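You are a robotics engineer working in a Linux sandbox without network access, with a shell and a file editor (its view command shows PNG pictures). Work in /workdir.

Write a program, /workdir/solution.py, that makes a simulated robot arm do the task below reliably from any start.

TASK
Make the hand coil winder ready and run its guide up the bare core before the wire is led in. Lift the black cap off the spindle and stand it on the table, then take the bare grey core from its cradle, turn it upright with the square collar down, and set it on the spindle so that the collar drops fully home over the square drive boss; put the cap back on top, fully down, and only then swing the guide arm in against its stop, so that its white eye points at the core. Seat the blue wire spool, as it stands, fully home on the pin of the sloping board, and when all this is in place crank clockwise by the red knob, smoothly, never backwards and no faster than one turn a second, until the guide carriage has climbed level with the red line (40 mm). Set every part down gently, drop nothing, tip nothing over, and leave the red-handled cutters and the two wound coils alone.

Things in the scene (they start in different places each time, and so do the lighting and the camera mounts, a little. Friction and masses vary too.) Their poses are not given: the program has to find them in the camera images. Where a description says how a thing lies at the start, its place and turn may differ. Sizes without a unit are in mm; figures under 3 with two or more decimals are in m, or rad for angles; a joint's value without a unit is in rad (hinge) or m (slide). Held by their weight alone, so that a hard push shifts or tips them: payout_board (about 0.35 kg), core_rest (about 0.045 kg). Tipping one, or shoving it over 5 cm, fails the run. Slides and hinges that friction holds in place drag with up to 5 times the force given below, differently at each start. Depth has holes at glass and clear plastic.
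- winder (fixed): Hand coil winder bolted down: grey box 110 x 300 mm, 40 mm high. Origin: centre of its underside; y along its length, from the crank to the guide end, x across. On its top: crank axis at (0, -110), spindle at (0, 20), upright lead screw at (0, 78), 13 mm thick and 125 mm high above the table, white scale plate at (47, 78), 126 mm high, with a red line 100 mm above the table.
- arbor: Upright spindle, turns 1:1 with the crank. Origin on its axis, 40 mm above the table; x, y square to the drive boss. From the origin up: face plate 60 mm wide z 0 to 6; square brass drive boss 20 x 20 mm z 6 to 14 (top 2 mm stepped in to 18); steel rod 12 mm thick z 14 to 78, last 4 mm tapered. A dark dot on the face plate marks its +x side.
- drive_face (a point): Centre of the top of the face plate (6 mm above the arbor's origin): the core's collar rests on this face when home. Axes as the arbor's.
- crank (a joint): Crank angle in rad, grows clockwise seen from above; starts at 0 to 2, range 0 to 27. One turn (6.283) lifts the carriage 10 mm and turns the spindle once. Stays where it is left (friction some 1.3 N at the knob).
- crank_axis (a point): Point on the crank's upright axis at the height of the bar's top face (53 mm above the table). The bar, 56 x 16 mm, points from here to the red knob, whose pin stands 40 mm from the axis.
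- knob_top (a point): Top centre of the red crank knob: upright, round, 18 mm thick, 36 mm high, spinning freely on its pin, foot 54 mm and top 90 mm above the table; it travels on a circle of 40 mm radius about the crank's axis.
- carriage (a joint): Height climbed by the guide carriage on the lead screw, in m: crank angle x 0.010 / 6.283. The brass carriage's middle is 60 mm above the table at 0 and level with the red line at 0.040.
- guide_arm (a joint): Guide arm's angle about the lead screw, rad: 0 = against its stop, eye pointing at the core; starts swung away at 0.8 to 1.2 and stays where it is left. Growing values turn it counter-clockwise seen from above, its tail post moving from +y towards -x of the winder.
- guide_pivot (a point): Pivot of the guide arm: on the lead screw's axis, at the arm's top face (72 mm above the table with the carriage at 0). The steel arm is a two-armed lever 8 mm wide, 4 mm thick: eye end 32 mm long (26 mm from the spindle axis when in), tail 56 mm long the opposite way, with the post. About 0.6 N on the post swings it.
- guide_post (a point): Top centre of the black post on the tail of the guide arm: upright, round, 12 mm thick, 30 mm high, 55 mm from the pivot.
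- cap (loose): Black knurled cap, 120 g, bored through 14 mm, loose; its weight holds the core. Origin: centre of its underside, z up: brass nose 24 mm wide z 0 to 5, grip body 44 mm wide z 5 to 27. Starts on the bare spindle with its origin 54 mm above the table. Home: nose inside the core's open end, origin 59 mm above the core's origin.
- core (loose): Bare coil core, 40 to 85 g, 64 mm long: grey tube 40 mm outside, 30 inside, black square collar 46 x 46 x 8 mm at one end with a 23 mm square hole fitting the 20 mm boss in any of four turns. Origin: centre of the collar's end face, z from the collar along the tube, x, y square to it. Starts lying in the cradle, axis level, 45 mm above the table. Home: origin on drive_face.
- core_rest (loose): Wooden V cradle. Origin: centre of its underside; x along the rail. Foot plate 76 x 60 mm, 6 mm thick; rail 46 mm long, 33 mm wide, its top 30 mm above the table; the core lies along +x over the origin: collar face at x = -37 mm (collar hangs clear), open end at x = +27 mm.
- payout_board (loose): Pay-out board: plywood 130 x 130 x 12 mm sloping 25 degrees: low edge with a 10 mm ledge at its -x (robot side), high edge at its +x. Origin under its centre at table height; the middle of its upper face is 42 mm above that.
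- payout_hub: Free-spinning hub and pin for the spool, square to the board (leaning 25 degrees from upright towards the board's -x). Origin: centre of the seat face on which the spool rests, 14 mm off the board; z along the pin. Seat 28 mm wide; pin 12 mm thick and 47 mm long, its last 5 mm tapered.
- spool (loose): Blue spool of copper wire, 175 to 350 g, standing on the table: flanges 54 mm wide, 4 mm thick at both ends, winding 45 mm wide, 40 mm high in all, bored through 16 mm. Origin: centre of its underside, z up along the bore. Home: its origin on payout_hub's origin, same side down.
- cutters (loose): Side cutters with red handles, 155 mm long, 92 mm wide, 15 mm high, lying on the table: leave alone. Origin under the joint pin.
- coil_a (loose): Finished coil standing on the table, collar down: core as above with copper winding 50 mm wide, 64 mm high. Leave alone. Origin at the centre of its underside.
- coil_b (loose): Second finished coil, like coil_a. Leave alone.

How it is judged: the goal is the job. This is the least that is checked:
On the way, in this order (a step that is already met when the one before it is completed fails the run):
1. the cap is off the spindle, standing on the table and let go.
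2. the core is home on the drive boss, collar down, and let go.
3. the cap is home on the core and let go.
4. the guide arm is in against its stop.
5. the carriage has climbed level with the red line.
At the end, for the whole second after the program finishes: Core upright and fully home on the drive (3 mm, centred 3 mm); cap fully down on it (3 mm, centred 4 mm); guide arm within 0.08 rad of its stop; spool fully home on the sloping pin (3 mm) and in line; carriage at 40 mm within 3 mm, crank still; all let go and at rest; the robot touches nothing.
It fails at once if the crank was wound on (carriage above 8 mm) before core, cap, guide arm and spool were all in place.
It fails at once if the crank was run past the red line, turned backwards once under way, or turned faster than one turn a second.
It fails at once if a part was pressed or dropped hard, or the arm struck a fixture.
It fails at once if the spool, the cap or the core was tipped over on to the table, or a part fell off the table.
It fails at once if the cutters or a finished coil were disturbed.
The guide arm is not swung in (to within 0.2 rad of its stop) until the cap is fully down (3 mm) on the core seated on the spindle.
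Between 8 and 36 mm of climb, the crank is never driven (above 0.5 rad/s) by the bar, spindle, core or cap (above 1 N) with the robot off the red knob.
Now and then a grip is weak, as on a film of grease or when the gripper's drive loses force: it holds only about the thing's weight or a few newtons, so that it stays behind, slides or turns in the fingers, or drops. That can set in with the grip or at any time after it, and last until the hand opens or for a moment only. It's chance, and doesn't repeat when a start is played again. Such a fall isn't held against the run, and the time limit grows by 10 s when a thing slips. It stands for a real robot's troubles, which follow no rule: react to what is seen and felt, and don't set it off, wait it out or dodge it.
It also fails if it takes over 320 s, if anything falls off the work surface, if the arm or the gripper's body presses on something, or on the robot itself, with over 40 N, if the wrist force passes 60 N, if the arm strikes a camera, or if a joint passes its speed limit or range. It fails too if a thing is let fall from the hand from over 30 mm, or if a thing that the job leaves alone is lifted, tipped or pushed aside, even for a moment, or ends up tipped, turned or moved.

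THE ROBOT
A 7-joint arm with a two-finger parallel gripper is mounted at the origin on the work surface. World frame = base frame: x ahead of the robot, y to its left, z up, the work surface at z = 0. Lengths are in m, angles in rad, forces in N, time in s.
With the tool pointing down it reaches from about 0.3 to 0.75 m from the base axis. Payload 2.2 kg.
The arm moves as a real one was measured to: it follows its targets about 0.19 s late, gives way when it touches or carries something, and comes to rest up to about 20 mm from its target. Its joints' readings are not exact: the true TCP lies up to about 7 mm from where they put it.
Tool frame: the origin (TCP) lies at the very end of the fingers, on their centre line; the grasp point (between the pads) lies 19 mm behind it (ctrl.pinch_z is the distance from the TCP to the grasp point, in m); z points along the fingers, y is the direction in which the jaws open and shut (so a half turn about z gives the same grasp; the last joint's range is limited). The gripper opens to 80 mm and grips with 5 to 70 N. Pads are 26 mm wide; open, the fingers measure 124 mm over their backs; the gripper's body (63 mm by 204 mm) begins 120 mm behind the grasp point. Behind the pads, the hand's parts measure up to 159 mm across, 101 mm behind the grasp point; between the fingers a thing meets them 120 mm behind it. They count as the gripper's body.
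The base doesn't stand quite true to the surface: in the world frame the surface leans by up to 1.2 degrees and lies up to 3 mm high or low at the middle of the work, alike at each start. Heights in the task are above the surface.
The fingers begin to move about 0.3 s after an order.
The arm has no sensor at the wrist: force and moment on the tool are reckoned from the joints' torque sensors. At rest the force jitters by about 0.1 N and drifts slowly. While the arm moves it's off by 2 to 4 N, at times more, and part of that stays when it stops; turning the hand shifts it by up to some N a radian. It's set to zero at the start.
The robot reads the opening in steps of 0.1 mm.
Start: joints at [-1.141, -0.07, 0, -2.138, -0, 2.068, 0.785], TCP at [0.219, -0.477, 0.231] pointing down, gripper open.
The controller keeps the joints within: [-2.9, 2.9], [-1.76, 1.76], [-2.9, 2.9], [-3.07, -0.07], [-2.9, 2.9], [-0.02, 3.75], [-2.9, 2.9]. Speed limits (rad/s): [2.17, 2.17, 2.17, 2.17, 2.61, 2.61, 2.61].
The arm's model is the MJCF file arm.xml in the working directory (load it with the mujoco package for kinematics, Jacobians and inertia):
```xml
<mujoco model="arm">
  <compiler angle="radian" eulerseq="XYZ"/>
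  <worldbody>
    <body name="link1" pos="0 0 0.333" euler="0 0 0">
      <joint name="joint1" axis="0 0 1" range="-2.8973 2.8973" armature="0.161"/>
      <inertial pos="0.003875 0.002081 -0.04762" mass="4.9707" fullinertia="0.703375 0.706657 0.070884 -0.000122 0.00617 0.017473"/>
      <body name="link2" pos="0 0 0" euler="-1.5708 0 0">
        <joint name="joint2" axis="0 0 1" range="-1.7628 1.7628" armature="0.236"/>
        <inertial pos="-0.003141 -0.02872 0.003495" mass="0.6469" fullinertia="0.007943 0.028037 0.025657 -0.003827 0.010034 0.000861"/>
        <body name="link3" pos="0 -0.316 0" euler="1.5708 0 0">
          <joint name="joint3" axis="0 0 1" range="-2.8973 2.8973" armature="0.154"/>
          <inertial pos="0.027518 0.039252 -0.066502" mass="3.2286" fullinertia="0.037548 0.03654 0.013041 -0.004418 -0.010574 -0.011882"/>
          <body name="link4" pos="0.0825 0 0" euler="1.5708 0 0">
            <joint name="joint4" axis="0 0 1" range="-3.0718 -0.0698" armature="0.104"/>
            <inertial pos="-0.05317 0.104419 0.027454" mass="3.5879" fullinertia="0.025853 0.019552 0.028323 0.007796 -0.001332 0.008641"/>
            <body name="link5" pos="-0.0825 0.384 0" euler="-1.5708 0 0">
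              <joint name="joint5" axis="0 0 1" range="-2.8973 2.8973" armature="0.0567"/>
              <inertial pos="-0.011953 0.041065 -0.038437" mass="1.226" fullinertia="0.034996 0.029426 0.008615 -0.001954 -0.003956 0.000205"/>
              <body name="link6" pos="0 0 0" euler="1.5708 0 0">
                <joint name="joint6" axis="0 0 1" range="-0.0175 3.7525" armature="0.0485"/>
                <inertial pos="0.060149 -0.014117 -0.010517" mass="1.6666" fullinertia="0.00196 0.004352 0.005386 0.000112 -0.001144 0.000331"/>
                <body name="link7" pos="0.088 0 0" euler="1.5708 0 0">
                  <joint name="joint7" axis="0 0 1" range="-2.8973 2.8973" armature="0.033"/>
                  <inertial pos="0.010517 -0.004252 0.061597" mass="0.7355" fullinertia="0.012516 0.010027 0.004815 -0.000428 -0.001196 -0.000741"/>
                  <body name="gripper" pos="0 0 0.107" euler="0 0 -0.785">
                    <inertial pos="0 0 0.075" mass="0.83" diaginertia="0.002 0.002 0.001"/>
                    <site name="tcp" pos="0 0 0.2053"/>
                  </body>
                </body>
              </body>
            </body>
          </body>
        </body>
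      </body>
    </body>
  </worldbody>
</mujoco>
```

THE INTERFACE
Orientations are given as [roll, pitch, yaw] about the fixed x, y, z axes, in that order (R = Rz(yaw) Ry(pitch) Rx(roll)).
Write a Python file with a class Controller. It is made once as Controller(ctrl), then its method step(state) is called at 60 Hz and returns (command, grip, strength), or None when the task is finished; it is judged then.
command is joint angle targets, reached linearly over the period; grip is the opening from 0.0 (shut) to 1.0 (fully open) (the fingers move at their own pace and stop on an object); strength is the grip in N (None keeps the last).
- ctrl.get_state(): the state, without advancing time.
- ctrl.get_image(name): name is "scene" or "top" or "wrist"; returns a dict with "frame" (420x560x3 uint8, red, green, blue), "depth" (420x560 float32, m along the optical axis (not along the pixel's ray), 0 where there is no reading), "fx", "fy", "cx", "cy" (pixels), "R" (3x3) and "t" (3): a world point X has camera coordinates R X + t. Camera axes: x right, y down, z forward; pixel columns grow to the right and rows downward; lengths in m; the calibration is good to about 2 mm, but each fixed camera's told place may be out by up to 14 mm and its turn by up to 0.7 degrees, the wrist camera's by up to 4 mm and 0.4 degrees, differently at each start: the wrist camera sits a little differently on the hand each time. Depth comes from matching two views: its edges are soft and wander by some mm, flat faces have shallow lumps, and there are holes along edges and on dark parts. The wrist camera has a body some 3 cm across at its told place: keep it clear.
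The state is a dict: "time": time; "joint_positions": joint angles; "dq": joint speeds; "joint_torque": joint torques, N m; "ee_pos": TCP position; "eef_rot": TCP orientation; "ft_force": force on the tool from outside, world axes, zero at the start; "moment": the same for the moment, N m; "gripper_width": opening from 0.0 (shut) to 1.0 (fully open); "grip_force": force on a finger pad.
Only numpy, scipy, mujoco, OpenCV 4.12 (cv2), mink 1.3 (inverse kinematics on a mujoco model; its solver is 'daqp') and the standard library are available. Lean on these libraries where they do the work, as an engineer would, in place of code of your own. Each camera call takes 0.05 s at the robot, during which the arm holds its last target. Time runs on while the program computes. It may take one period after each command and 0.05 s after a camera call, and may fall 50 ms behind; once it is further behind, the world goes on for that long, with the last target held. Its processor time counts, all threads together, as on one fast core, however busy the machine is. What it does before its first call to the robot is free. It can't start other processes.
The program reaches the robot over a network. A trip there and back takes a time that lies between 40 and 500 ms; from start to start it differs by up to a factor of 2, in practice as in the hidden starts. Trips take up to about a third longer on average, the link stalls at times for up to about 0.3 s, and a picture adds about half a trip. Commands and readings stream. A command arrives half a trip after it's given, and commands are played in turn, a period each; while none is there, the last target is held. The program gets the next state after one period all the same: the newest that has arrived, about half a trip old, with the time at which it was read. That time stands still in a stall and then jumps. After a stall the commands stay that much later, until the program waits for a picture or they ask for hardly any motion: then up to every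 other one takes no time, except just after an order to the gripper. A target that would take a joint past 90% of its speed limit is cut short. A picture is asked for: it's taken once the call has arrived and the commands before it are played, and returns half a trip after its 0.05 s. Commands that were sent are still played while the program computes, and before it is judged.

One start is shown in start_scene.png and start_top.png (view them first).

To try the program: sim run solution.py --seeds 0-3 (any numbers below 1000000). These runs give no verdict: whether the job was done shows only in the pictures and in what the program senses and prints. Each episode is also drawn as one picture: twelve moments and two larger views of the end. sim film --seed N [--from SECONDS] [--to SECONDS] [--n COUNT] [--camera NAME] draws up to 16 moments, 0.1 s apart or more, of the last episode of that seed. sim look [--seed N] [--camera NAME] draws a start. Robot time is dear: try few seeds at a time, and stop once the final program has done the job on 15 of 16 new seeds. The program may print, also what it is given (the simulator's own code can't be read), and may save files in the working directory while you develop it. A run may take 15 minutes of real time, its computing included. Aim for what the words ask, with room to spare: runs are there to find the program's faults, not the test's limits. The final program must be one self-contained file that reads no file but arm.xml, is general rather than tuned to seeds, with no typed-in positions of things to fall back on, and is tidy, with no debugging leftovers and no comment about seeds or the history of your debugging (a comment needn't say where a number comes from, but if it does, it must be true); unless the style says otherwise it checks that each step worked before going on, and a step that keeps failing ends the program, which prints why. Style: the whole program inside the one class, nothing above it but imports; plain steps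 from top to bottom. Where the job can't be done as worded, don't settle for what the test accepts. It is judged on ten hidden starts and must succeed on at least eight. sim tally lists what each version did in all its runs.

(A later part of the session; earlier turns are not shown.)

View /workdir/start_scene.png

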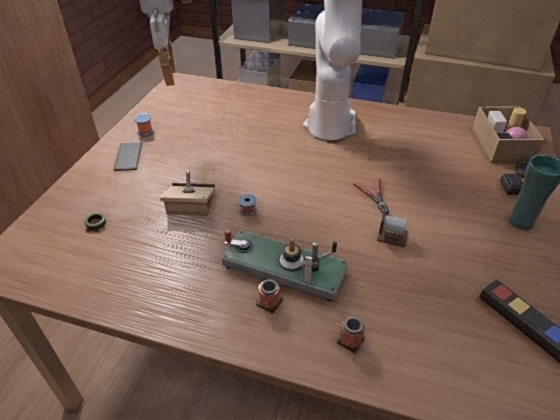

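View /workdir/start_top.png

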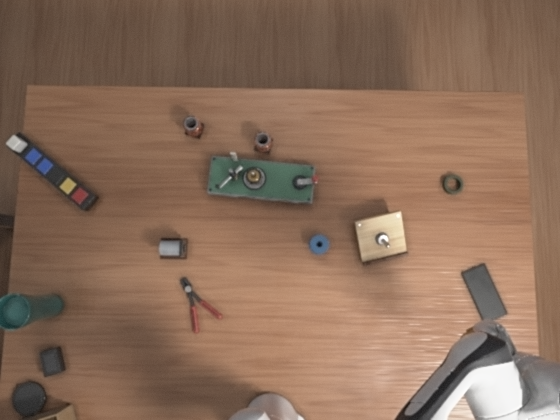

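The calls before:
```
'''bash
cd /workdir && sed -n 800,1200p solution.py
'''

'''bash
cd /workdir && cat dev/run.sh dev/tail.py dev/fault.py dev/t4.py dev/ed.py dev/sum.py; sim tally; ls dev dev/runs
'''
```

```text
        return min(places, key=lambda place: np.linalg.norm(place - part.at))

    def recognise(self, view, part):
        """The part's pose, standing, upside down or lying, if it is near its last known place."""
        loose = view.raised & (np.linalg.norm(view.points[..., :2] - part.at[:2], axis=2) < 0.18)
        points = view.points[loose]
        known = [(self.WINDER, self.winder), (self.CRANK, self.crank_frame()), (self.PAYOUT, self.hub)]
        known += [(other.shape, other.seat) for other in (self.cap, self.core) if other is not part and other.seat is not None]
        gaps = [self.distance(self.filled(shape), self.local(pose, points)) for shape, pose in known]
        loose[loose] = (np.min(gaps, axis=0) > 0.007) & (self.bystanders.query(points[:, :2], distance_upper_bound=0.012)[0] > 0.012)
        labels, count = ndimage.label(ndimage.binary_closing(loose, iterations=2))
        sizes = np.bincount(labels[loose], minlength=count + 1)
        blobs = [loose & (labels == label) for label in range(1, count + 1) if sizes[label] > 400]
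        blobs = [blob for blob in blobs if view.height[blob].max() > 0.02]
        blobs.sort(key=lambda blob: np.linalg.norm(view.points[blob].mean(0)[:2] - part.at[:2]))

        best, best_score = None, 0.43
        for blob in blobs[:4]:
            guesses = sorted(self.ways_to_lie(view, part, blob), key=lambda entry: -entry[1])
            pose, score = self.best_fit(view, part, [self.search(view, part.shape, guess, 0.006, view.up) for guess, _ in guesses[:4]])
            if score > best_score:
                best, best_score = pose, score
            if score > 0.6:
                break
        return best

    def ways_to_lie(self, view, part, blob):
        """Rough poses of the part under the top of a blob, each with its agreement in depth."""
        points, heights = view.points[blob], view.height[blob]
        tall = np.percentile(heights, 95)
        crown = np.median(points[heights > tall - 0.009], axis=0)
        top = self.frame(crown + view.up * (tall - (crown - view.table) @ view.up), view.up, (1, 0, 0))
        ways = [(spin, 0, part.length / 2) for spin in ((0, 0.52, 1.05) if part is self.core else (0,))]
        ways += [(spin, np.pi, depth) for spin, _, depth in ways if part is not self.spool]
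        ways += [(spin, np.pi / 2, part.width / 2) for spin in np.arange(0, 2 * np.pi, np.pi / 8)]
        for spin, tip, depth in ways:
            guess = top @ self.pose((0, 0, -depth), (0, 0, spin)) @ self.pose(turn=(tip, 0, 0)) @ self.pose((0, 0, -part.length / 2))
            yield self.align(part.shape, guess, points[::len(points) // 300 + 1])

    def calibrate_wrist(self):
        """Find where the wrist camera really sits on the hand from its view of the open fingers."""
        image = self.ctrl.get_image("wrist")
        tool = self.tool_at(self.ctrl.get_state()["joint_positions"])
        self.mount = self.told_mount = np.linalg.inv(tool) @ self.camera_pose(image)
        view = self.digest(image, tool @ self.mount, tool, 0.07)
        x, y, z = self.local(tool, view.hand).T
        middle = abs(z + 0.05) < 0.03
        ahead = np.percentile(x[middle], 80) - 0.013
        faces = [middle & (abs(x - ahead) < 0.007) & (abs(y - side) < 0.007) for side in (-0.04, 0.04)]
        guess = tool @ self.pose((ahead, np.mean([np.median(y[face]) for face in faces]), 0))
        view.things = view.hand[faces[0] | faces[1]]
        pads, _ = self.fit(view, self.PADS, guess, 0.002, 0.001, 0.001)
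        self.mount = self.pose(-self.local(tool, pads[:3, 3])) @ self.told_mount

    def fit_winder(self, view):
        guess = self.search(view, self.WINDER, self.level(view, self.winder), 0.012, view.up)
        pose, score = self.fit(view, self.WINDER, guess, 0.005, 0.003, 0.03)
        if score < 0.35:
            raise self.Setback("the winder was not recognised")
        self.winder = pose

    def fit_arbor(self, view):
        self.fit_winder(view)
        guess = self.drive_face()
        pose, score = self.fit(view, self.ARBOR, guess, 0.001, 0.001, 0.02)
        if score < 0.35:
            raise self.Setback("the drive boss was not recognised")
        self.winder = self.shifted(self.winder, pose[:3, 3] - guess[:3, 3])

    def fit_crank(self, view):
        """Correct the crank's angle, known to within half a turn, from the red knob."""
        hue, saturation, _ = np.moveaxis(view.hsv, 2, 0)
        red = view.points[view.raised & (abs(hue - 90.0) > 80) & (saturation > 70)]
        x, y, z = self.local(self.crank_frame(), red).T
        knob = (abs(np.hypot(x, y) - 0.040) < 0.012) & (abs(z - 0.08) < 0.015)
        if knob.sum() < 20:
            raise self.Setback("the red knob is not in view")
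        guess = self.crank_frame() @ self.pose(turn=(0, 0, np.arctan2(np.median(y[knob]), np.median(x[knob]))))
        pose, _ = self.fit(view, self.CRANK, guess, 0.001, 0.001, 0.2)
        x, y, _ = self.local(self.crank_frame(), self.world(pose, (0.040, 0, 0)))
        self.crank_angle -= np.arctan2(y, x)

    def fit_guide(self, view):
        """The guide arm's angle from its stop and the height the carriage has climbed."""
        pivot = self.winder @ self.pose((0, 0.078, 0.072))
        x, y, z = self.local(pivot, view.things).T
        radius, angle = np.hypot(x, y), np.arctan2(-x, y)
        tail = (abs(radius - 0.032) < 0.012) & (abs(angle - 0.65) < 0.95) & (abs(z - 0.02) < 0.03)
        if tail.sum() < 15:
            raise self.Setback("the guide arm is not in view")
        height = np.percentile(z[tail], 75)
        poses = [pivot @ self.pose((0, 0, height), (0, 0, np.median(angle[tail]) + turn)) for turn in np.arange(-0.2, 0.2, 0.02)]
        pose, score = self.fit(view, self.GUIDE, max(poses, key=lambda pose: self.match(view, self.GUIDE, pose)), (0.0005, 0.0005, 0.005), 0.001, 0.1)
        if score < 0.3:
            raise self.Setback("the guide arm was not recognised")
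        x, y, z = self.local(pivot, self.world(pose, (0, 0.055, 0)))
        return np.arctan2(-x, y), z

    def fit_hub(self, view, span):
        guess = self.search(view, self.PAYOUT, self.hub, span, self.hub[:3, 2])
        pose, _ = self.fit(view, self.PAYOUT, guess, 0.008, 0.03, 0.1, reaches=(6, 4, 3))
        pose, score = self.fit(view, self.PAYOUT, pose, 0.003, 0.01, 0.02)
        if score < 0.4:
            raise self.Setback("the pay-out pin was not recognised")
        self.hub = pose

    def fit_hold(self, view):
        """Measure how the part sits in the hand; returns how far its base has moved there."""
        part, before = self.held, view.tool @ self.hold
        near = self.local(view.tool, view.things)
        near = view.things[(abs(near[:, 1]) < part.width / 2) & (np.linalg.norm(near + (0, 0, 0.015), axis=1) < 0.06)]
        near = near[::len(near) // 300 + 1]
        if len(near) < 50:
            raise self.Setback(f"the {part.name} is not seen in the hand")

        # It may have slid along the pads, or swung about the line between them.
        pinch = view.tool @ self.pose((0, 0, -self.ctrl.pinch_z))
        swung = [pinch @ self.pose((0, 0, 0.005), (0, turn, 0)) @ np.linalg.inv(pinch) @ before for turn in np.arange(-1.8, 1.81, 0.225)]
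        pose, score = self.best_fit(view, part, [before, self.search(view, part.shape, before, 0.012, view.tool[:3, 1])])
        if score < 0.62 or np.abs(pose - before).max() > 0.06:
            guesses = sorted((self.align(part.shape, guess, near) for guess in swung), key=lambda entry: -entry[1])
            pose, score = self.best_fit(view, part, [pose] + [guess for guess, _ in guesses[:3]])
        if score < 0.35:
            raise self.Setback(f"the {part.name} was not recognised in the hand")
        self.hold = np.linalg.inv(view.tool) @ pose
        return np.linalg.norm(pose[:3, 3] - before[:3, 3])

    def refit(self, view, part, pose):
        """Measure a part again that should be within a centimetre of a pose; also returns a score."""
        near = view.things[np.linalg.norm(view.things - pose[:3, 3], axis=1) < 0.08]
        near = near[self.distance(self.filled(part.shape), self.local(pose, near)) < 0.008]
        guesses = [pose, self.search(view, part.shape, pose, 0.01, view.up)]
        if len(near) > 50:
            guesses.append(self.align(part.shape, pose, near[::len(near) // 300 + 1])[0])
        return self.best_fit(view, part, guesses, tilt=0.04)

    def best_fit(self, view, part, guesses, tilt=0.1):
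        """Fit a part from each guess; the pose that best suits both edges and depth, and its score."""
        best, most = (guesses[0], 0.0), 0.0
        for guess in guesses:
            pose, score = self.fit(view, part.shape, guess, 0.005, tilt, 2 * tilt, reaches=(6, 4, 3, 2, 2))
            cover = self.cover(view, part.shape, pose)
            sunk = self.lowest(part, pose, view.up) - view.table @ view.up < self.floor(pose) - 0.005
            if score * cover > most and not sunk:
                best, most = (pose, score * min(1, cover / 0.55)), score * cover
        return best

    def lowest(self, part, pose, up):
        """How far along the direction up the part's lowest point lies."""
        slope = pose[:3, 2] @ up
        ends = np.min(part.shape[:, 2:4] * slope, axis=1)
        return pose[:3, 3] @ up + np.min(ends - part.shape[:, 4] / 2 * np.sqrt(max(0, 1 - slope ** 2)))

    def drive_face(self):
        return self.winder @ self.pose((0, 0.020, 0.046), (0, 0, -self.crank_angle))

    def crank_frame(self):
        return self.winder @ self.pose((0, -0.110, 0), (0, 0, -self.crank_angle))

    def on_spindle(self, view, pose, height):
        if not self.is_home(pose, self.drive_face() @ self.pose((0, 0, height)), 0.02, 0.2):
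            return False
        self.fit_winder(view)
        return self.is_home(pose, self.drive_face() @ self.pose((0, 0, height)), 0.0025, 0.08, 0.0035)

    def is_home(self, pose, seat, height, tilt, radius=0.02):
        x, y, z = self.local(seat, pose[:3, 3])
        return abs(z) < height and np.hypot(x, y) < radius and pose[:3, 2] @ seat[:3, 2] > np.cos(tilt)

    # ------------------------------------------------------------------ pictures

    def look(self, firm=True):
        yield from self.rest(firm=firm)
        image = self.ctrl.get_image("wrist")
        tool = self.camera_pose(image) @ np.linalg.inv(self.told_mount)
        self.view = self.digest(image, tool @ self.mount, tool, self.ctrl.get_state()["gripper_width"] * self.STROKE)
        yield from self.tick(self.path[-1], firm)
        return self.view

    def top_view(self):
        image = self.ctrl.get_image("top")
        return self.digest(dict(image, depth=cv2.medianBlur(image["depth"], 3)), self.camera_pose(image))

    def camera_pose(self, image):
        return np.linalg.inv(np.vstack([np.c_[image["R"], image["t"]], (0, 0, 0, 1)]))

    def digest(self, image, camera, tool=None, opening=0.0):
        """A picture with its points in space, the table's plane, and what stands above it."""
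        depth, colour = image["depth"], image["frame"]
        focal, centre = np.array([image["fx"], image["fy"]]), np.array([image["cx"], image["cy"]])
        rays = np.dstack([(np.dstack(np.indices(depth.shape)[::-1]) - centre) / focal, np.ones(depth.shape)])
        points = self.world(camera, rays * depth[..., None])
        smooth = cv2.medianBlur(depth, 3)
        sound = (depth > 0) & (cv2.morphologyEx(smooth, cv2.MORPH_GRADIENT, np.ones((3, 3))) < 0.025 * depth)
        hand = np.zeros_like(sound)
        if tool is not None:
            x, y, z = np.moveaxis(self.local(tool, points), 2, 0)
            hand = (abs(x) < 0.025) & (abs(y) > opening / 2 - 0.001) & (abs(y) < opening / 2 + 0.008 - z / 2) & (z < 0.003) | (z < -0.075)
        sound &= ~hand
        noise = 0.003 if tool is not None else 0.007
        table, up, _ = self.plane(points[sound & (abs(points[..., 2]) < 0.03)][::11], noise * np.array([4, 2, 1.4, 1]))
        height = np.where(depth > 0, (points - table) @ up, np.nan)
        gx, gy = (cv2.Sobel(colour, cv2.CV_32F, *order, scale=1 / 8) for order in ((1, 0), (0, 1)))
        return SimpleNamespace(
            camera=camera, tool=tool, focal=focal, centre=centre, points=points, height=height, table=table, up=up,
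            colour=colour.astype(np.float32), hsv=cv2.cvtColor(cv2.blur(colour, (2, 2)), cv2.COLOR_RGB2HSV),
            gradient=np.dstack([(gx * gx).sum(2), (gx * gy).sum(2), (gy * gy).sum(2)]),
            front=np.where(smooth > 0, smooth, cv2.dilate(smooth, np.ones((5, 5)))),
            raised=sound & (height > noise + 0.005), things=points[sound & (height > noise + 0.001)],
            hand=points[hand & (depth > 0)])

    def search(self, view, shape, guess, span, axis):
        """Slide a shape, square to an axis, to where its outline best matches the picture."""
        points, _, normals = self.visible_edges(view, shape, guess, 0.03)
        if len(points) == 0:
            return guess
        few = slice(None, None, len(points) // 250 + 1)
        grid = np.arange(-span, span + 1e-6, 0.001)
        shifts = np.dstack(np.meshgrid(grid, grid)).reshape(-1, 2) @ self.frame((0, 0, 0), axis, (1, 0, 0))[:3, :2].T
        pixels, _ = self.project(view, self.world(guess, points[few]) + shifts[:, None])
        return self.shifted(guess, shifts[self.edge_score(view, pixels, normals[few]).argmax()])

    def align(self, shape, guess, points):
        """Shift a shape on to some points; also returns the share of them that lie on it."""
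        def gaps(shift):
            return self.distance(self.filled(shape), self.local(guess, points - shift))

        result = least_squares(gaps, np.zeros(3), loss="cauchy", f_scale=0.003, x_scale=0.005, max_nfev=6)
        return self.shifted(guess, result.x), np.mean(np.exp(-(result.fun / 0.002) ** 2))

    def fit(self, view, shape, guess, shift, tilt, spin, reaches=(4, 3, 2, 2)):
        """Refine a pose on edges and depth; shift, tilt and spin say how unsure the guess is."""
        slack = np.r_[np.broadcast_to(shift, 3), tilt, tilt, spin]
        cloud = view.things[np.linalg.norm(view.things - guess[:3, 3], axis=1) < 0.09 + shape[:, 5].max() / 2]
        cloud = cloud[::len(cloud) // 6000 + 1]

        # Thin plates are thickened away from the camera, or depth might settle on their far side.
        body, eye = self.filled(shape), self.local(guess, view.camera[:3, 3])
        if eye[2] > 0.6 * np.linalg.norm(eye):
            body[:, 2] = np.minimum(body[:, 2], body[:, 3] - 0.011)
        elif eye[2] < -0.6 * np.linalg.norm(eye):
            body[:, 3] = np.maximum(body[:, 3], body[:, 2] + 0.011)
        cloud = cloud[abs(self.distance(body, self.local(guess, cloud))) < 0.002 * reaches[0]]
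        cloud = cloud[::len(cloud) // 600 + 1]

        def moved(change):
            return guess @ self.pose(*np.split(change * slack, 2))

        change = np.zeros(6)
        for reach in reaches:
            gaps = self.distance(body, self.local(moved(change), cloud))
            depth_weight = np.clip(1 - (gaps / (0.0015 * reach)) ** 2, 0, 1) / 0.0015
            points, pixels, normals, edge_weight = self.find_edges(view, shape, moved(change), reach)

            def misfit(step):
                pose = moved(change + step)
                edges = ((self.project(view, self.world(pose, points))[0] - pixels) * normals).sum(1)
                return np.r_[edges * edge_weight, self.distance(body, self.local(pose, cloud)) * depth_weight, 3 * (change + step)]

            change = change + least_squares(misfit, np.zeros(6), max_nfev=3).x
        return moved(change), self.match(view, shape, moved(change))

    def find_edges(self, view, shape, pose, reach):
        """For points on a shape's outline, the picture's nearest clear edge within reach pixels."""
        points, pixels, normals = self.visible_edges(view, shape, pose, 0.012 + 0.001 * reach)
        if len(points) == 0:
            return points, pixels, normals, np.zeros(0)
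        steps = np.arange(-reach - 0.5, reach + 0.6, 0.25)
        strips = pixels[:, None] + steps[:, None] * normals[:, None]
        along = normals[:, None, ::-1] * (1, -1)
        colour = sum(cv2.remap(view.colour, np.float32(strips + k * along), None, cv2.INTER_LINEAR) for k in (-1, 0, 1)) / 3
        contrast, steps = np.linalg.norm(colour[:, 4:] - colour[:, :-4], axis=2), steps[2:-2]
        contrast *= contrast == ndimage.maximum_filter1d(contrast, 5, axis=1)
        contrast[:, [0, -1]] = 0
        best = (contrast / (contrast + 25) * np.exp(-(steps / reach) ** 2)).argmax(1)
        strength = np.clip((contrast[np.arange(len(best)), best] - 4) / 12, 0, 1)
        return points, pixels + steps[best, None] * normals, normals, strength / np.hypot(steps[best], 0.4 * reach)

    def match(self, view, shape, pose):
        """How well a shape's outline agrees with the picture, from 0 to 1."""
        _, pixels, normals = self.visible_edges(view, shape, pose, 0.012)
        return self.edge_score(view, pixels[None], normals)[0] if len(pixels) else 0.0

    def cover(self, view, shape, pose):
        """The share of a shape's area in the picture whose depth lies on the shape."""
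        pixels, _ = self.project(view, self.world(pose, self.outline(shape, self.local(pose, view.camera[:3, 3]))[0]))
        near = view.things[np.linalg.norm(view.things - pose[:3, 3], axis=1) < 0.08]
        on_shape = abs(self.distance(shape, self.local(pose, near))) < 0.002
        return on_shape.sum() / (cv2.contourArea(cv2.convexHull(np.float32(pixels))) + 1)

    def edge_score(self, view, pixels, normals):
        xx, xy, yy = np.moveaxis(cv2.remap(view.gradient, np.float32(pixels), None, cv2.INTER_LINEAR), 2, 0)
        across = xx * normals[:, 0] ** 2 + 2 * xy * normals[:, 0] * normals[:, 1] + yy * normals[:, 1] ** 2
        return (np.maximum(2 * across - xx - yy, 0) / (xx + yy + 60)).sum(1) / max(len(normals), 30)

    def visible_edges(self, view, shape, pose, margin):
        """Outline points that nothing hides by more than a margin, with their pixels and normals."""
        points, along = self.outline(shape, self.local(pose, view.camera[:3, 3]))
        pixels, depth = self.project(view, self.world(pose, points))
        tangents = self.project(view, self.world(pose, points + 0.001 * along))[0] - pixels
        normals = tangents[:, ::-1] * (1, -1) / (np.linalg.norm(tangents, axis=1)[:, None] + 1e-9)
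        seen = ndimage.map_coordinates(view.front, pixels.T[::-1], order=0) > depth - margin
        return points[seen], pixels[seen], normals[seen]

    def outline(self, shape, eye):
        """Points and directions along those rims and sides of a shape that face an eye."""
        lines = []
        for x, y, bottom, top, width, length, bore in shape:
            for wide, long in [(width, length), (bore, bore * (length > 0))][:1 + (bore > 0)]:
                if long > 0:
                    ring = np.array([(-1, -1), (1, -1), (1, 1), (-1, 1), (-1, -1)]) * (wide / 2, long / 2) + (x, y)
                    sides = ring[:4]
                else:
                    graze = np.arccos(min(1, wide / 2 / np.hypot(eye[0] - x, eye[1] - y)))
                    angles = np.r_[np.arctan2(eye[1] - y, eye[0] - x) + (-graze, graze), np.linspace(0, 2 * np.pi, int(1200 * wide) + 12)]
                    sides, ring = np.split(wide / 2 * np.c_[np.cos(angles), np.sin(angles)] + (x, y), [2])
                lines += [np.insert(np.c_[ring[:-1], ring[1:]], [2, 4], z, axis=1) for z in (bottom, top)]
                if wide == width:
                    lines.append(np.insert(np.c_[sides, sides], [2, 4], (bottom, top), axis=1))
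        start, end = np.hsplit(np.vstack(lines), 2)
        counts = np.clip(np.linalg.norm(end - start, axis=1) / 0.0022, 1, 30).astype(int)
        along = np.repeat(end - start, counts, axis=0)
        points = np.repeat(start, counts, axis=0) + along * np.concatenate([(np.arange(n) + 0.5) / n for n in counts])[:, None]
        rays = (eye - points) / np.linalg.norm(eye - points, axis=1)[:, None]
        probes = points + rays * np.linspace(0.03, 0.26, 24)[:, None, None] ** 2
        seen = self.distance(shape, probes.reshape(-1, 3)).reshape(24, -1).min(0) > -0.0003
        return points[seen], along[seen] / np.linalg.norm(along[seen], axis=1)[:, None]

    def project(self, view, points):
        points = self.local(view.camera, points)
        return points[..., :2] / points[..., 2:] * view.focal + view.centre, points[..., 2]

    def level(self, view, pose):
        """A pose stood on the table as this picture sees it."""
        origin = pose[:3, 3] - view.up * ((pose[:3, 3] - view.table) @ view.up)
        return self.frame(origin, view.up, pose[:3, 0])

    # ------------------------------------------------------------------ geometry

    @staticmethod
    def distance(shape, points):
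        """Signed distance of points from a shape, in the shape's own frame."""
        x, y, bottom, top, width, length, bore = shape.T[:, :, None]
        dx, dy, z = abs(points[:, 0] - x), abs(points[:, 1] - y), points[:, 2]
        radius = np.sqrt(dx * dx + dy * dy)
        side = np.where(length > 0, np.maximum(dx - width / 2, dy - length / 2), radius - width / 2)
        side = np.where(bore > 0, np.maximum(side, bore / 2 - np.where(length > 0, np.maximum(dx, dy), radius)), side)
        ends = np.maximum(bottom - z, z - top)
        return np.where((side > 0) & (ends > 0), np.sqrt(side * side + ends * ends), np.maximum(side, ends)).min(0)

    @staticmethod
    def filled(shape):
        """The shape without its bore, so that depth is matched to its outside only."""
        return shape * (1, 1, 1, 1, 1, 1, 0)

    @staticmethod
    def plane(points, bands):
        """The plane that most points lie near: a point on it, its upward normal, their share."""
        near = points
        for band in bands:
            centre, normal = near.mean(0), np.linalg.eigh(np.cov(near.T))[1][:, 0]
            near = points[abs((points - centre) @ normal) < band]
        return centre, normal * np.sign(normal[2]), len(near) / len(points)

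    @staticmethod
    def pose(position=(0, 0, 0), turn=(0, 0, 0)):
        pose = np.eye(4)
        pose[:3] = np.c_[cv2.Rodrigues(np.array(turn, float))[0], position]
        return pose

    @staticmethod
    def frame(origin, z, towards_x):
        z = z / np.linalg.norm(z)
        y = np.cross(z, towards_x) / np.linalg.norm(np.cross(z, towards_x))
        return np.vstack([np.c_[np.cross(y, z), y, z, origin], (0, 0, 0, 1)])

    @staticmethod
    def shifted(pose, shift):
        pose = pose.copy()
        pose[:3, 3] += shift
        return pose

    @staticmethod
    def local(pose, points):
        return (points - pose[:3, 3]) @ pose[:3, :3]

    @staticmethod
    def world(pose, points):
        return np.asarray(points) @ pose[:3, :3].T + pose[:3, 3]

    @staticmethod
    def wrap(angle):
        return (angle + np.pi) % (2 * np.pi) - np.pi
```

```text
cd /workdir; cat solution.py dev/tail.py $2 > dev/logged.py; sim run dev/logged.py --seeds $1


import pickle, time, traceback
Base = Controller
class Controller(Base):
    def __init__(s, ctrl):
        s.L = dict(log=[], ims=[], fits=[], ev=[])
        outer = s
        class Wrap:
            pinch_z = ctrl.pinch_z
            get_state = staticmethod(ctrl.get_state)
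            def get_image(_, n):
                im = ctrl.get_image(n)
                small = dict(im, depth=(im['depth'] * 2e4).clip(0, 65535).astype('u2'))
                if len(outer.L['ims']) > 1:
                    fn = '/workdir/dev/ims/%d_%d.pkl' % (abs(outer.L['ims'][1][1]['t'][0]) * 1e7 % 1e5, len(outer.L['ims']))
                    pickle.dump(small, open(fn, 'wb')); small = fn
                outer.L['ims'].append((n, small, ctrl.get_state(), len(outer.L['log'])))
                return im
        Base.__init__(s, Wrap())
    def fit(s, view, shape, guess, *a, **k):
        T, sc = Base.fit(s, view, shape, guess, *a, **k)
        import sys
        name = sys._getframe(1).f_code.co_name
        if name == 'best_fit': return T, sc
        s.L['fits'].append((len(s.L['ims']) - 1, shape, guess, T, sc, name, view.camera, view.tool))
        return T, sc
    def best_fit(s, view, part, guesses, **k):
        T, sc = Base.best_fit(s, view, part, guesses, **k)
        import sys
        name = sys._getframe(1 + (sys._getframe(1).f_code.co_name == 'refit')).f_code.co_name
        s.L['fits'].append((len(s.L['ims']) - 1, part.shape, guesses[0], T, sc, name, view.camera, view.tool))
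        return T, sc
    def step(s, st):
        try:
            r = Base.step(s, st)
        except Exception:
            traceback.print_exc(); print(traceback.format_exc()); r = None
        if r is not None:
            g, names = s.plan, []
            while g is not None and hasattr(g, 'gi_code'):
                names.append(g.gi_code.co_name); g = g.gi_yieldfrom
            s.L['log'].append((st, r[0].copy(), s.path[-1].copy(), r[1], r[2], s.trim.copy(), s.sense.copy(), '/'.join(names[2:]), s.held and s.held.name))
        if r is None or len(s.L['log']) % 3500 == 0:
            s.L['mount'] = (s.mount, s.told_mount)
            if not hasattr(s, 'fn'):
                s.fn = '/workdir/dev/runs/%d.pkl' % (abs(s.L['ims'][1][1]['t'][0]) * 1e7 % 1e5); print(s.fn)
            s.pending = True
        if r is None or (getattr(s, 'pending', 0) and s.L['log'][-1][7].endswith('look/tick') ):
            s.pending = False
            pickle.dump(s.L, open(s.fn, 'wb'))
        return r

Logged = Controller
class Controller(Logged):
    # (part held, phase substring, ticks into the phase)
    PLANS = {
        22960: [('spool', 'place/travel/play', 35), (None, 'turn_crank', 300)],
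        77309: [('core', 'place/approach/rest', 5), ('cap', 'seat_cap/transfer/place/look', 5)],
    }
    def step(s, st):
        r = Logged.step(s, st)
        if r is None: return r
        if not hasattr(s, 'todo'):
            s.todo = {k: 0 for k in s.PLANS.get(int(abs(s.L['ims'][1][1]['t'][0]) * 1e7 % 1e5), [])}; s.left = 0
        for k in list(s.todo):
            if s.L['log'][-1][8] == k[0] and k[1] in s.L['log'][-1][7]:
                s.todo[k] += 1
                if s.todo[k] > k[2]:
                    del s.todo[k]; s.left = 20 if k[0] else 45; print('   INJECT', k, st['time'], st['ee_pos'])
        if s.left:
            s.left -= 1
            return r[0], (s.grip_width + (0.006 if s.held else .03)) / 0.08, r[2]
        return r
from v import *
from scipy.spatial import cKDTree
def setup(k):
    L,c,view=load(k);F=list(fits(L,c).values());top=c.first_top=view(1);rough=c.winder=c.spot_winder(top);hub,co,sp,by=c.spot_loose_things(top)
    c.winder=[f for f in F if nm(c,f[1])=='WINDER'][0][3];e=c.top_error=c.winder[:3,3]-rough[:3,3];c.hub=c.shifted(hub,e);c.bystanders=cKDTree((by+e)[:,:2]);c.crank_angle=1.;c.fit_crank(view(2))
    c.tall=top.things[(top.things[:,1]>.5)&(top.things[:,2]>.1)];c.core.at,c.spool.at,c.cap.at=co+e,sp+e,c.world(c.winder,(0,.02,.07))
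    return L,c,view,F
if __name__=='__main__':
  o=[]
  L,c,view,F=setup(20529)
  c.held=c.core
  f0=[f for f in F if f[0]==11][0];c.hold=np.linalg.inv(f0[7])@f0[3]
  for i in(16,17,18,19,20):
    w=view(i);t=time.process_time();m=c.fit_hold(w);print(i,m,c.hold[:3,3],c.hold[:3,2],c.match(w,c.CORE,w.tool@c.hold),c.cover(w,c.CORE,w.tool@c.hold),time.process_time()-t);o.append(tile(c,w,c.CORE,w.tool@c.hold,280))
  T,sc=c.refit(view(15),c.core,[f for f in F if f[0]==14][0][3]);print('refit',T[:3,3],sc);o.append(tile(c,view(15),c.CORE,T,280))
  for i in(14,15):o.append(tile(c,view(i),c.CORE,[f for f in F if f[0]==i][0][3],280))
  for k,cases in((51865,[(13,'core'),(15,'core'),(17,'core'),(46,'spool')]),(5904,[(23,'cap')]),(20529,[(12,'core'),(14,'core')])):
    L,c,view,F=setup(k)
    for i,n in cases:
        p=getattr(c,n);w=c.view=view(i);p.at=w.tool[:3,3];c.state=L['ims'][i][2];c.rebase();c.cap.seat=c.core.seat=None
        for f in F:
            if f[5]=='transfer' and f[0]<i:getattr(c,nm(c,f[1]).lower()).seat=f[3]
        t=time.process_time();T=c.recognise(w,p)
        if T is None:print(k,i,None);continue
        print(k,i,n,T[:3,3],T[:3,2],round(c.match(w,p.shape,T),2),round(c.cover(w,p.shape,T),2),round(time.process_time()-t,1),end=' ');o.append(tile(c,w,p.shape,T,280))
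        for op in(.022,.008):
            t=time.process_time()
            try:tool=c.choose(c.grasps(p,T),p.width+op,p,T);print(op,'lean',round(np.arccos(-tool[:3,2]@T[:3,2]),2),tool[:3,2],round(time.process_time()-t,1));break
            except c.Setback as e:print(e)
  sheet(o,n=6)
  # false positives: look for each part where it is not
  L,c,view,F=setup(22960);bf=c.best_fit;sc=[]
  c.best_fit=lambda *a,**k:(r:=bf(*a,**k),sc.append(round(float(r[1]),2)))[0]
  for i in[f[0] for f in F if f[5] in('recognise','transfer')]+[2,31]:
    w=view(i);print(i,[nm(c,f[1]) for f in F if f[0]==i],end=' ')
    for p in(c.cap,c.core,c.spool):
        sc.clear();p.at=w.tool[:3,3];c.recognise(w,p);print(p.name,sc,end=' ')
    print()
def edit(*pairs,fn='solution.py'):
    s=open(fn).read()
    for a,b in zip(pairs[::2],pairs[1::2]):
        assert s.count(a)==1,(s.count(a),a)
        s=s.replace(a,b)
    open(fn,'w').write(s)
def between(a,b,new,fn='solution.py'):
    s=open(fn).read();assert s.count(a)==1,(s.count(a),a);i=s.index(a);j=s.index(b,i+1)
    open(fn,'w').write(s[:i]+new+s[j:])
from v import *
import os
from scipy.spatial import cKDTree
for k in sys.argv[1:]:
    L,c,view=load(k);log=L['log'];g=lambda k:np.array([l[0][k] for l in log]);t=g('time');E=g('ee_pos');gf=g('grip_force');w=g('gripper_width')*80
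    print('==',k,round(t[-1]))
    from scipy import ndimage
    lab,n=ndimage.label(np.array([l[3]==0 for l in log])&(gf>1))
    print(' grips',[(round(t[i[0]]),log[i[len(i)//2]][8],round(w[i[20:]].min(),1),round(gf[i[20:]].min(),1)) for i in (np.where(lab==j)[0] for j in range(1,n+1)) if len(i)>25].__repr__().replace('np.float64',''))
    top=view(1);cup=top.things[(top.things[:,1]>.5)&(top.things[:,2]>.1)&(top.things[:,0]>.2)&(top.things[:,0]<.5)];tr=cKDTree(cup);d=[]
    for q in g('joint_positions')[::10]:
        c.tool_at(q);x=np.vstack([c.data.xpos[4:9],c.data.site_xpos]);d.append(tr.query(np.linspace(x[:-1],x[1:],8))[0].min())
    F=list(fits(L,c).values());W=[f for f in F if nm(c,f[1])=='WINDER'];
    print(' cup',round(min(d)*1e3),'q margin',np.round(np.minimum(g('joint_positions')-c.model.jnt_range[:,0],c.model.jnt_range[:,1]-g('joint_positions')).min(),2),'min scores',{n:round(float(min(f[4] for f in F if nm(c,f[1])==n)),2) for n in NAMES if any(nm(c,f[1])==n for f in F)})
    for f in F:
        w_=[x for x in W if x[0]==f[0]];n=nm(c,f[1])
        if f[5]=='transfer' and w_:print(' ',n,np.round(c.local(w_[0][3],f[3][:3,3])*1e3-(0,20,46+59*(n=='CAP')),1),end='')
        p_=[x for x in F if x[0]==f[0] and nm(c,x[1])=='PAYOUT']
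        if f[5]=='transfer' and p_:print(' ',n,np.round(c.local(p_[0][3],f[3][:3,3])*1e3,1),end='')
        if n=='GUIDE':G=np.linalg.inv(w_[0][3])@f[3];print('  guide',round(np.arctan2(G[1,0],G[0,0]),3),round(G[2,3]*1e3-72,1),end='')
    print('\n  wiggles',sorted({round(t[i]/8)*8 for i,l in enumerate(log) if 'press/follow' in l[7]}))
    i=np.array([j for j,l in enumerate(log) if 'turn_crank' in l[7] or ('wind/let_go' in l[7])])
    if len(i):
        Wc=[f for f in W if L['ims'][f[0]][3]<i[0]][-1][3];p=c.local(Wc,E[i])-(0,-.11,0);a=-np.unwrap(np.arctan2(p[:,1],p[:,0]));tt,u=np.unique(t[i],return_index=True);T=np.arange(tt[0],tt[-1],.1);v=np.diff(np.interp(T,tt,a[u]))/.1
        print('  crank end',round(a[-1],2),'back',round((np.maximum.accumulate(a)-a).max(),3),'vmax',round(v.max(),2),'r',np.round(np.percentile(np.hypot(p[:,0],p[:,1]),[0,100])*1e3,1))
        S=globals().setdefault('S',[]);S.append((k,T[1:],v))
if 'S' in globals():plot(S[:6],'dev/pl.png',H=160)
version 1, dev/p0.py: 1 runs, on seeds 0; peak wrist force 0 N, highest fall 0 mm, largest shift of a thing to be left alone 0 mm
version 2, dev/p1.py: 1 runs, on seeds 0; peak wrist force 2 N, highest fall 0 mm, largest shift of a thing to be left alone 0 mm
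version 3, dev/p2.py: 10 runs, on seeds 1-10; peak wrist force 0 N, highest fall 0 mm, largest shift of a thing to be left alone 0 mm
version 4, dev/logged.py: 1 runs, on seeds 0; peak wrist force 4 N, highest fall 0 mm, largest shift of a thing to be left alone 0 mm
version 5, dev/logged.py: 1 runs, on seeds 0; peak wrist force 5 N, highest fall 0 mm, largest shift of a thing to be left alone 0 mm
version 6, dev/logged.py: 2 runs, on seeds 1-2; peak wrist force 7 N, highest fall 0 mm, largest shift of a thing to be left alone 0 mm
version 7, dev/logged.py: 4 runs, on seeds 3-6; peak wrist force 5 N, highest fall 0 mm, largest shift of a thing to be left alone 0 mm
version 8, dev/logged.py: 2 runs, on seeds 1-2; peak wrist force 11 N, highest fall 121 mm, largest shift of a thing to be left alone 0 mm
version 9, dev/logged.py: 3 runs, on seeds 2,4-5; peak wrist force 18 N, highest fall 116 mm, largest shift of a thing to be left alone 0 mm
version 10, dev/logged.py: 2 runs, on seeds 3,6; peak wrist force 7 N, highest fall 76 mm, largest shift of a thing to be left alone 0 mm
The program as it stands hasn't run.
dev:
a.png
a0.py
a1.py
a2.py
a3.py
a4.py
a5.py
b.png
c.png
d.png
d0.pkl
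d1.pkl
ed.py
fault.py
id.py
id2.py
ims
logged.py
m.png
m2.png
p0.py
p1.py
p2.py
pl.png
rep.py
run.sh
runs
start_1799219390935.pkl
start_1799219390939.pkl
start_1799219391282.pkl
start_1799219391694.pkl
start_1799219396971.pkl
start_1799219397465.pkl
start_1799219399215.pkl
start_1799219401209.pkl
start_1799219405622.pkl
start_1799219406726.pkl
sum.py
sv.py
t1.py
t2.py
t3.py
t4.py
tail.py
u.py
v.py
v1.py
vis.py

dev/runs:
1449.pkl
20529.pkl
22960.pkl
51865.pkl
5904.pkl
77309.pkl
```

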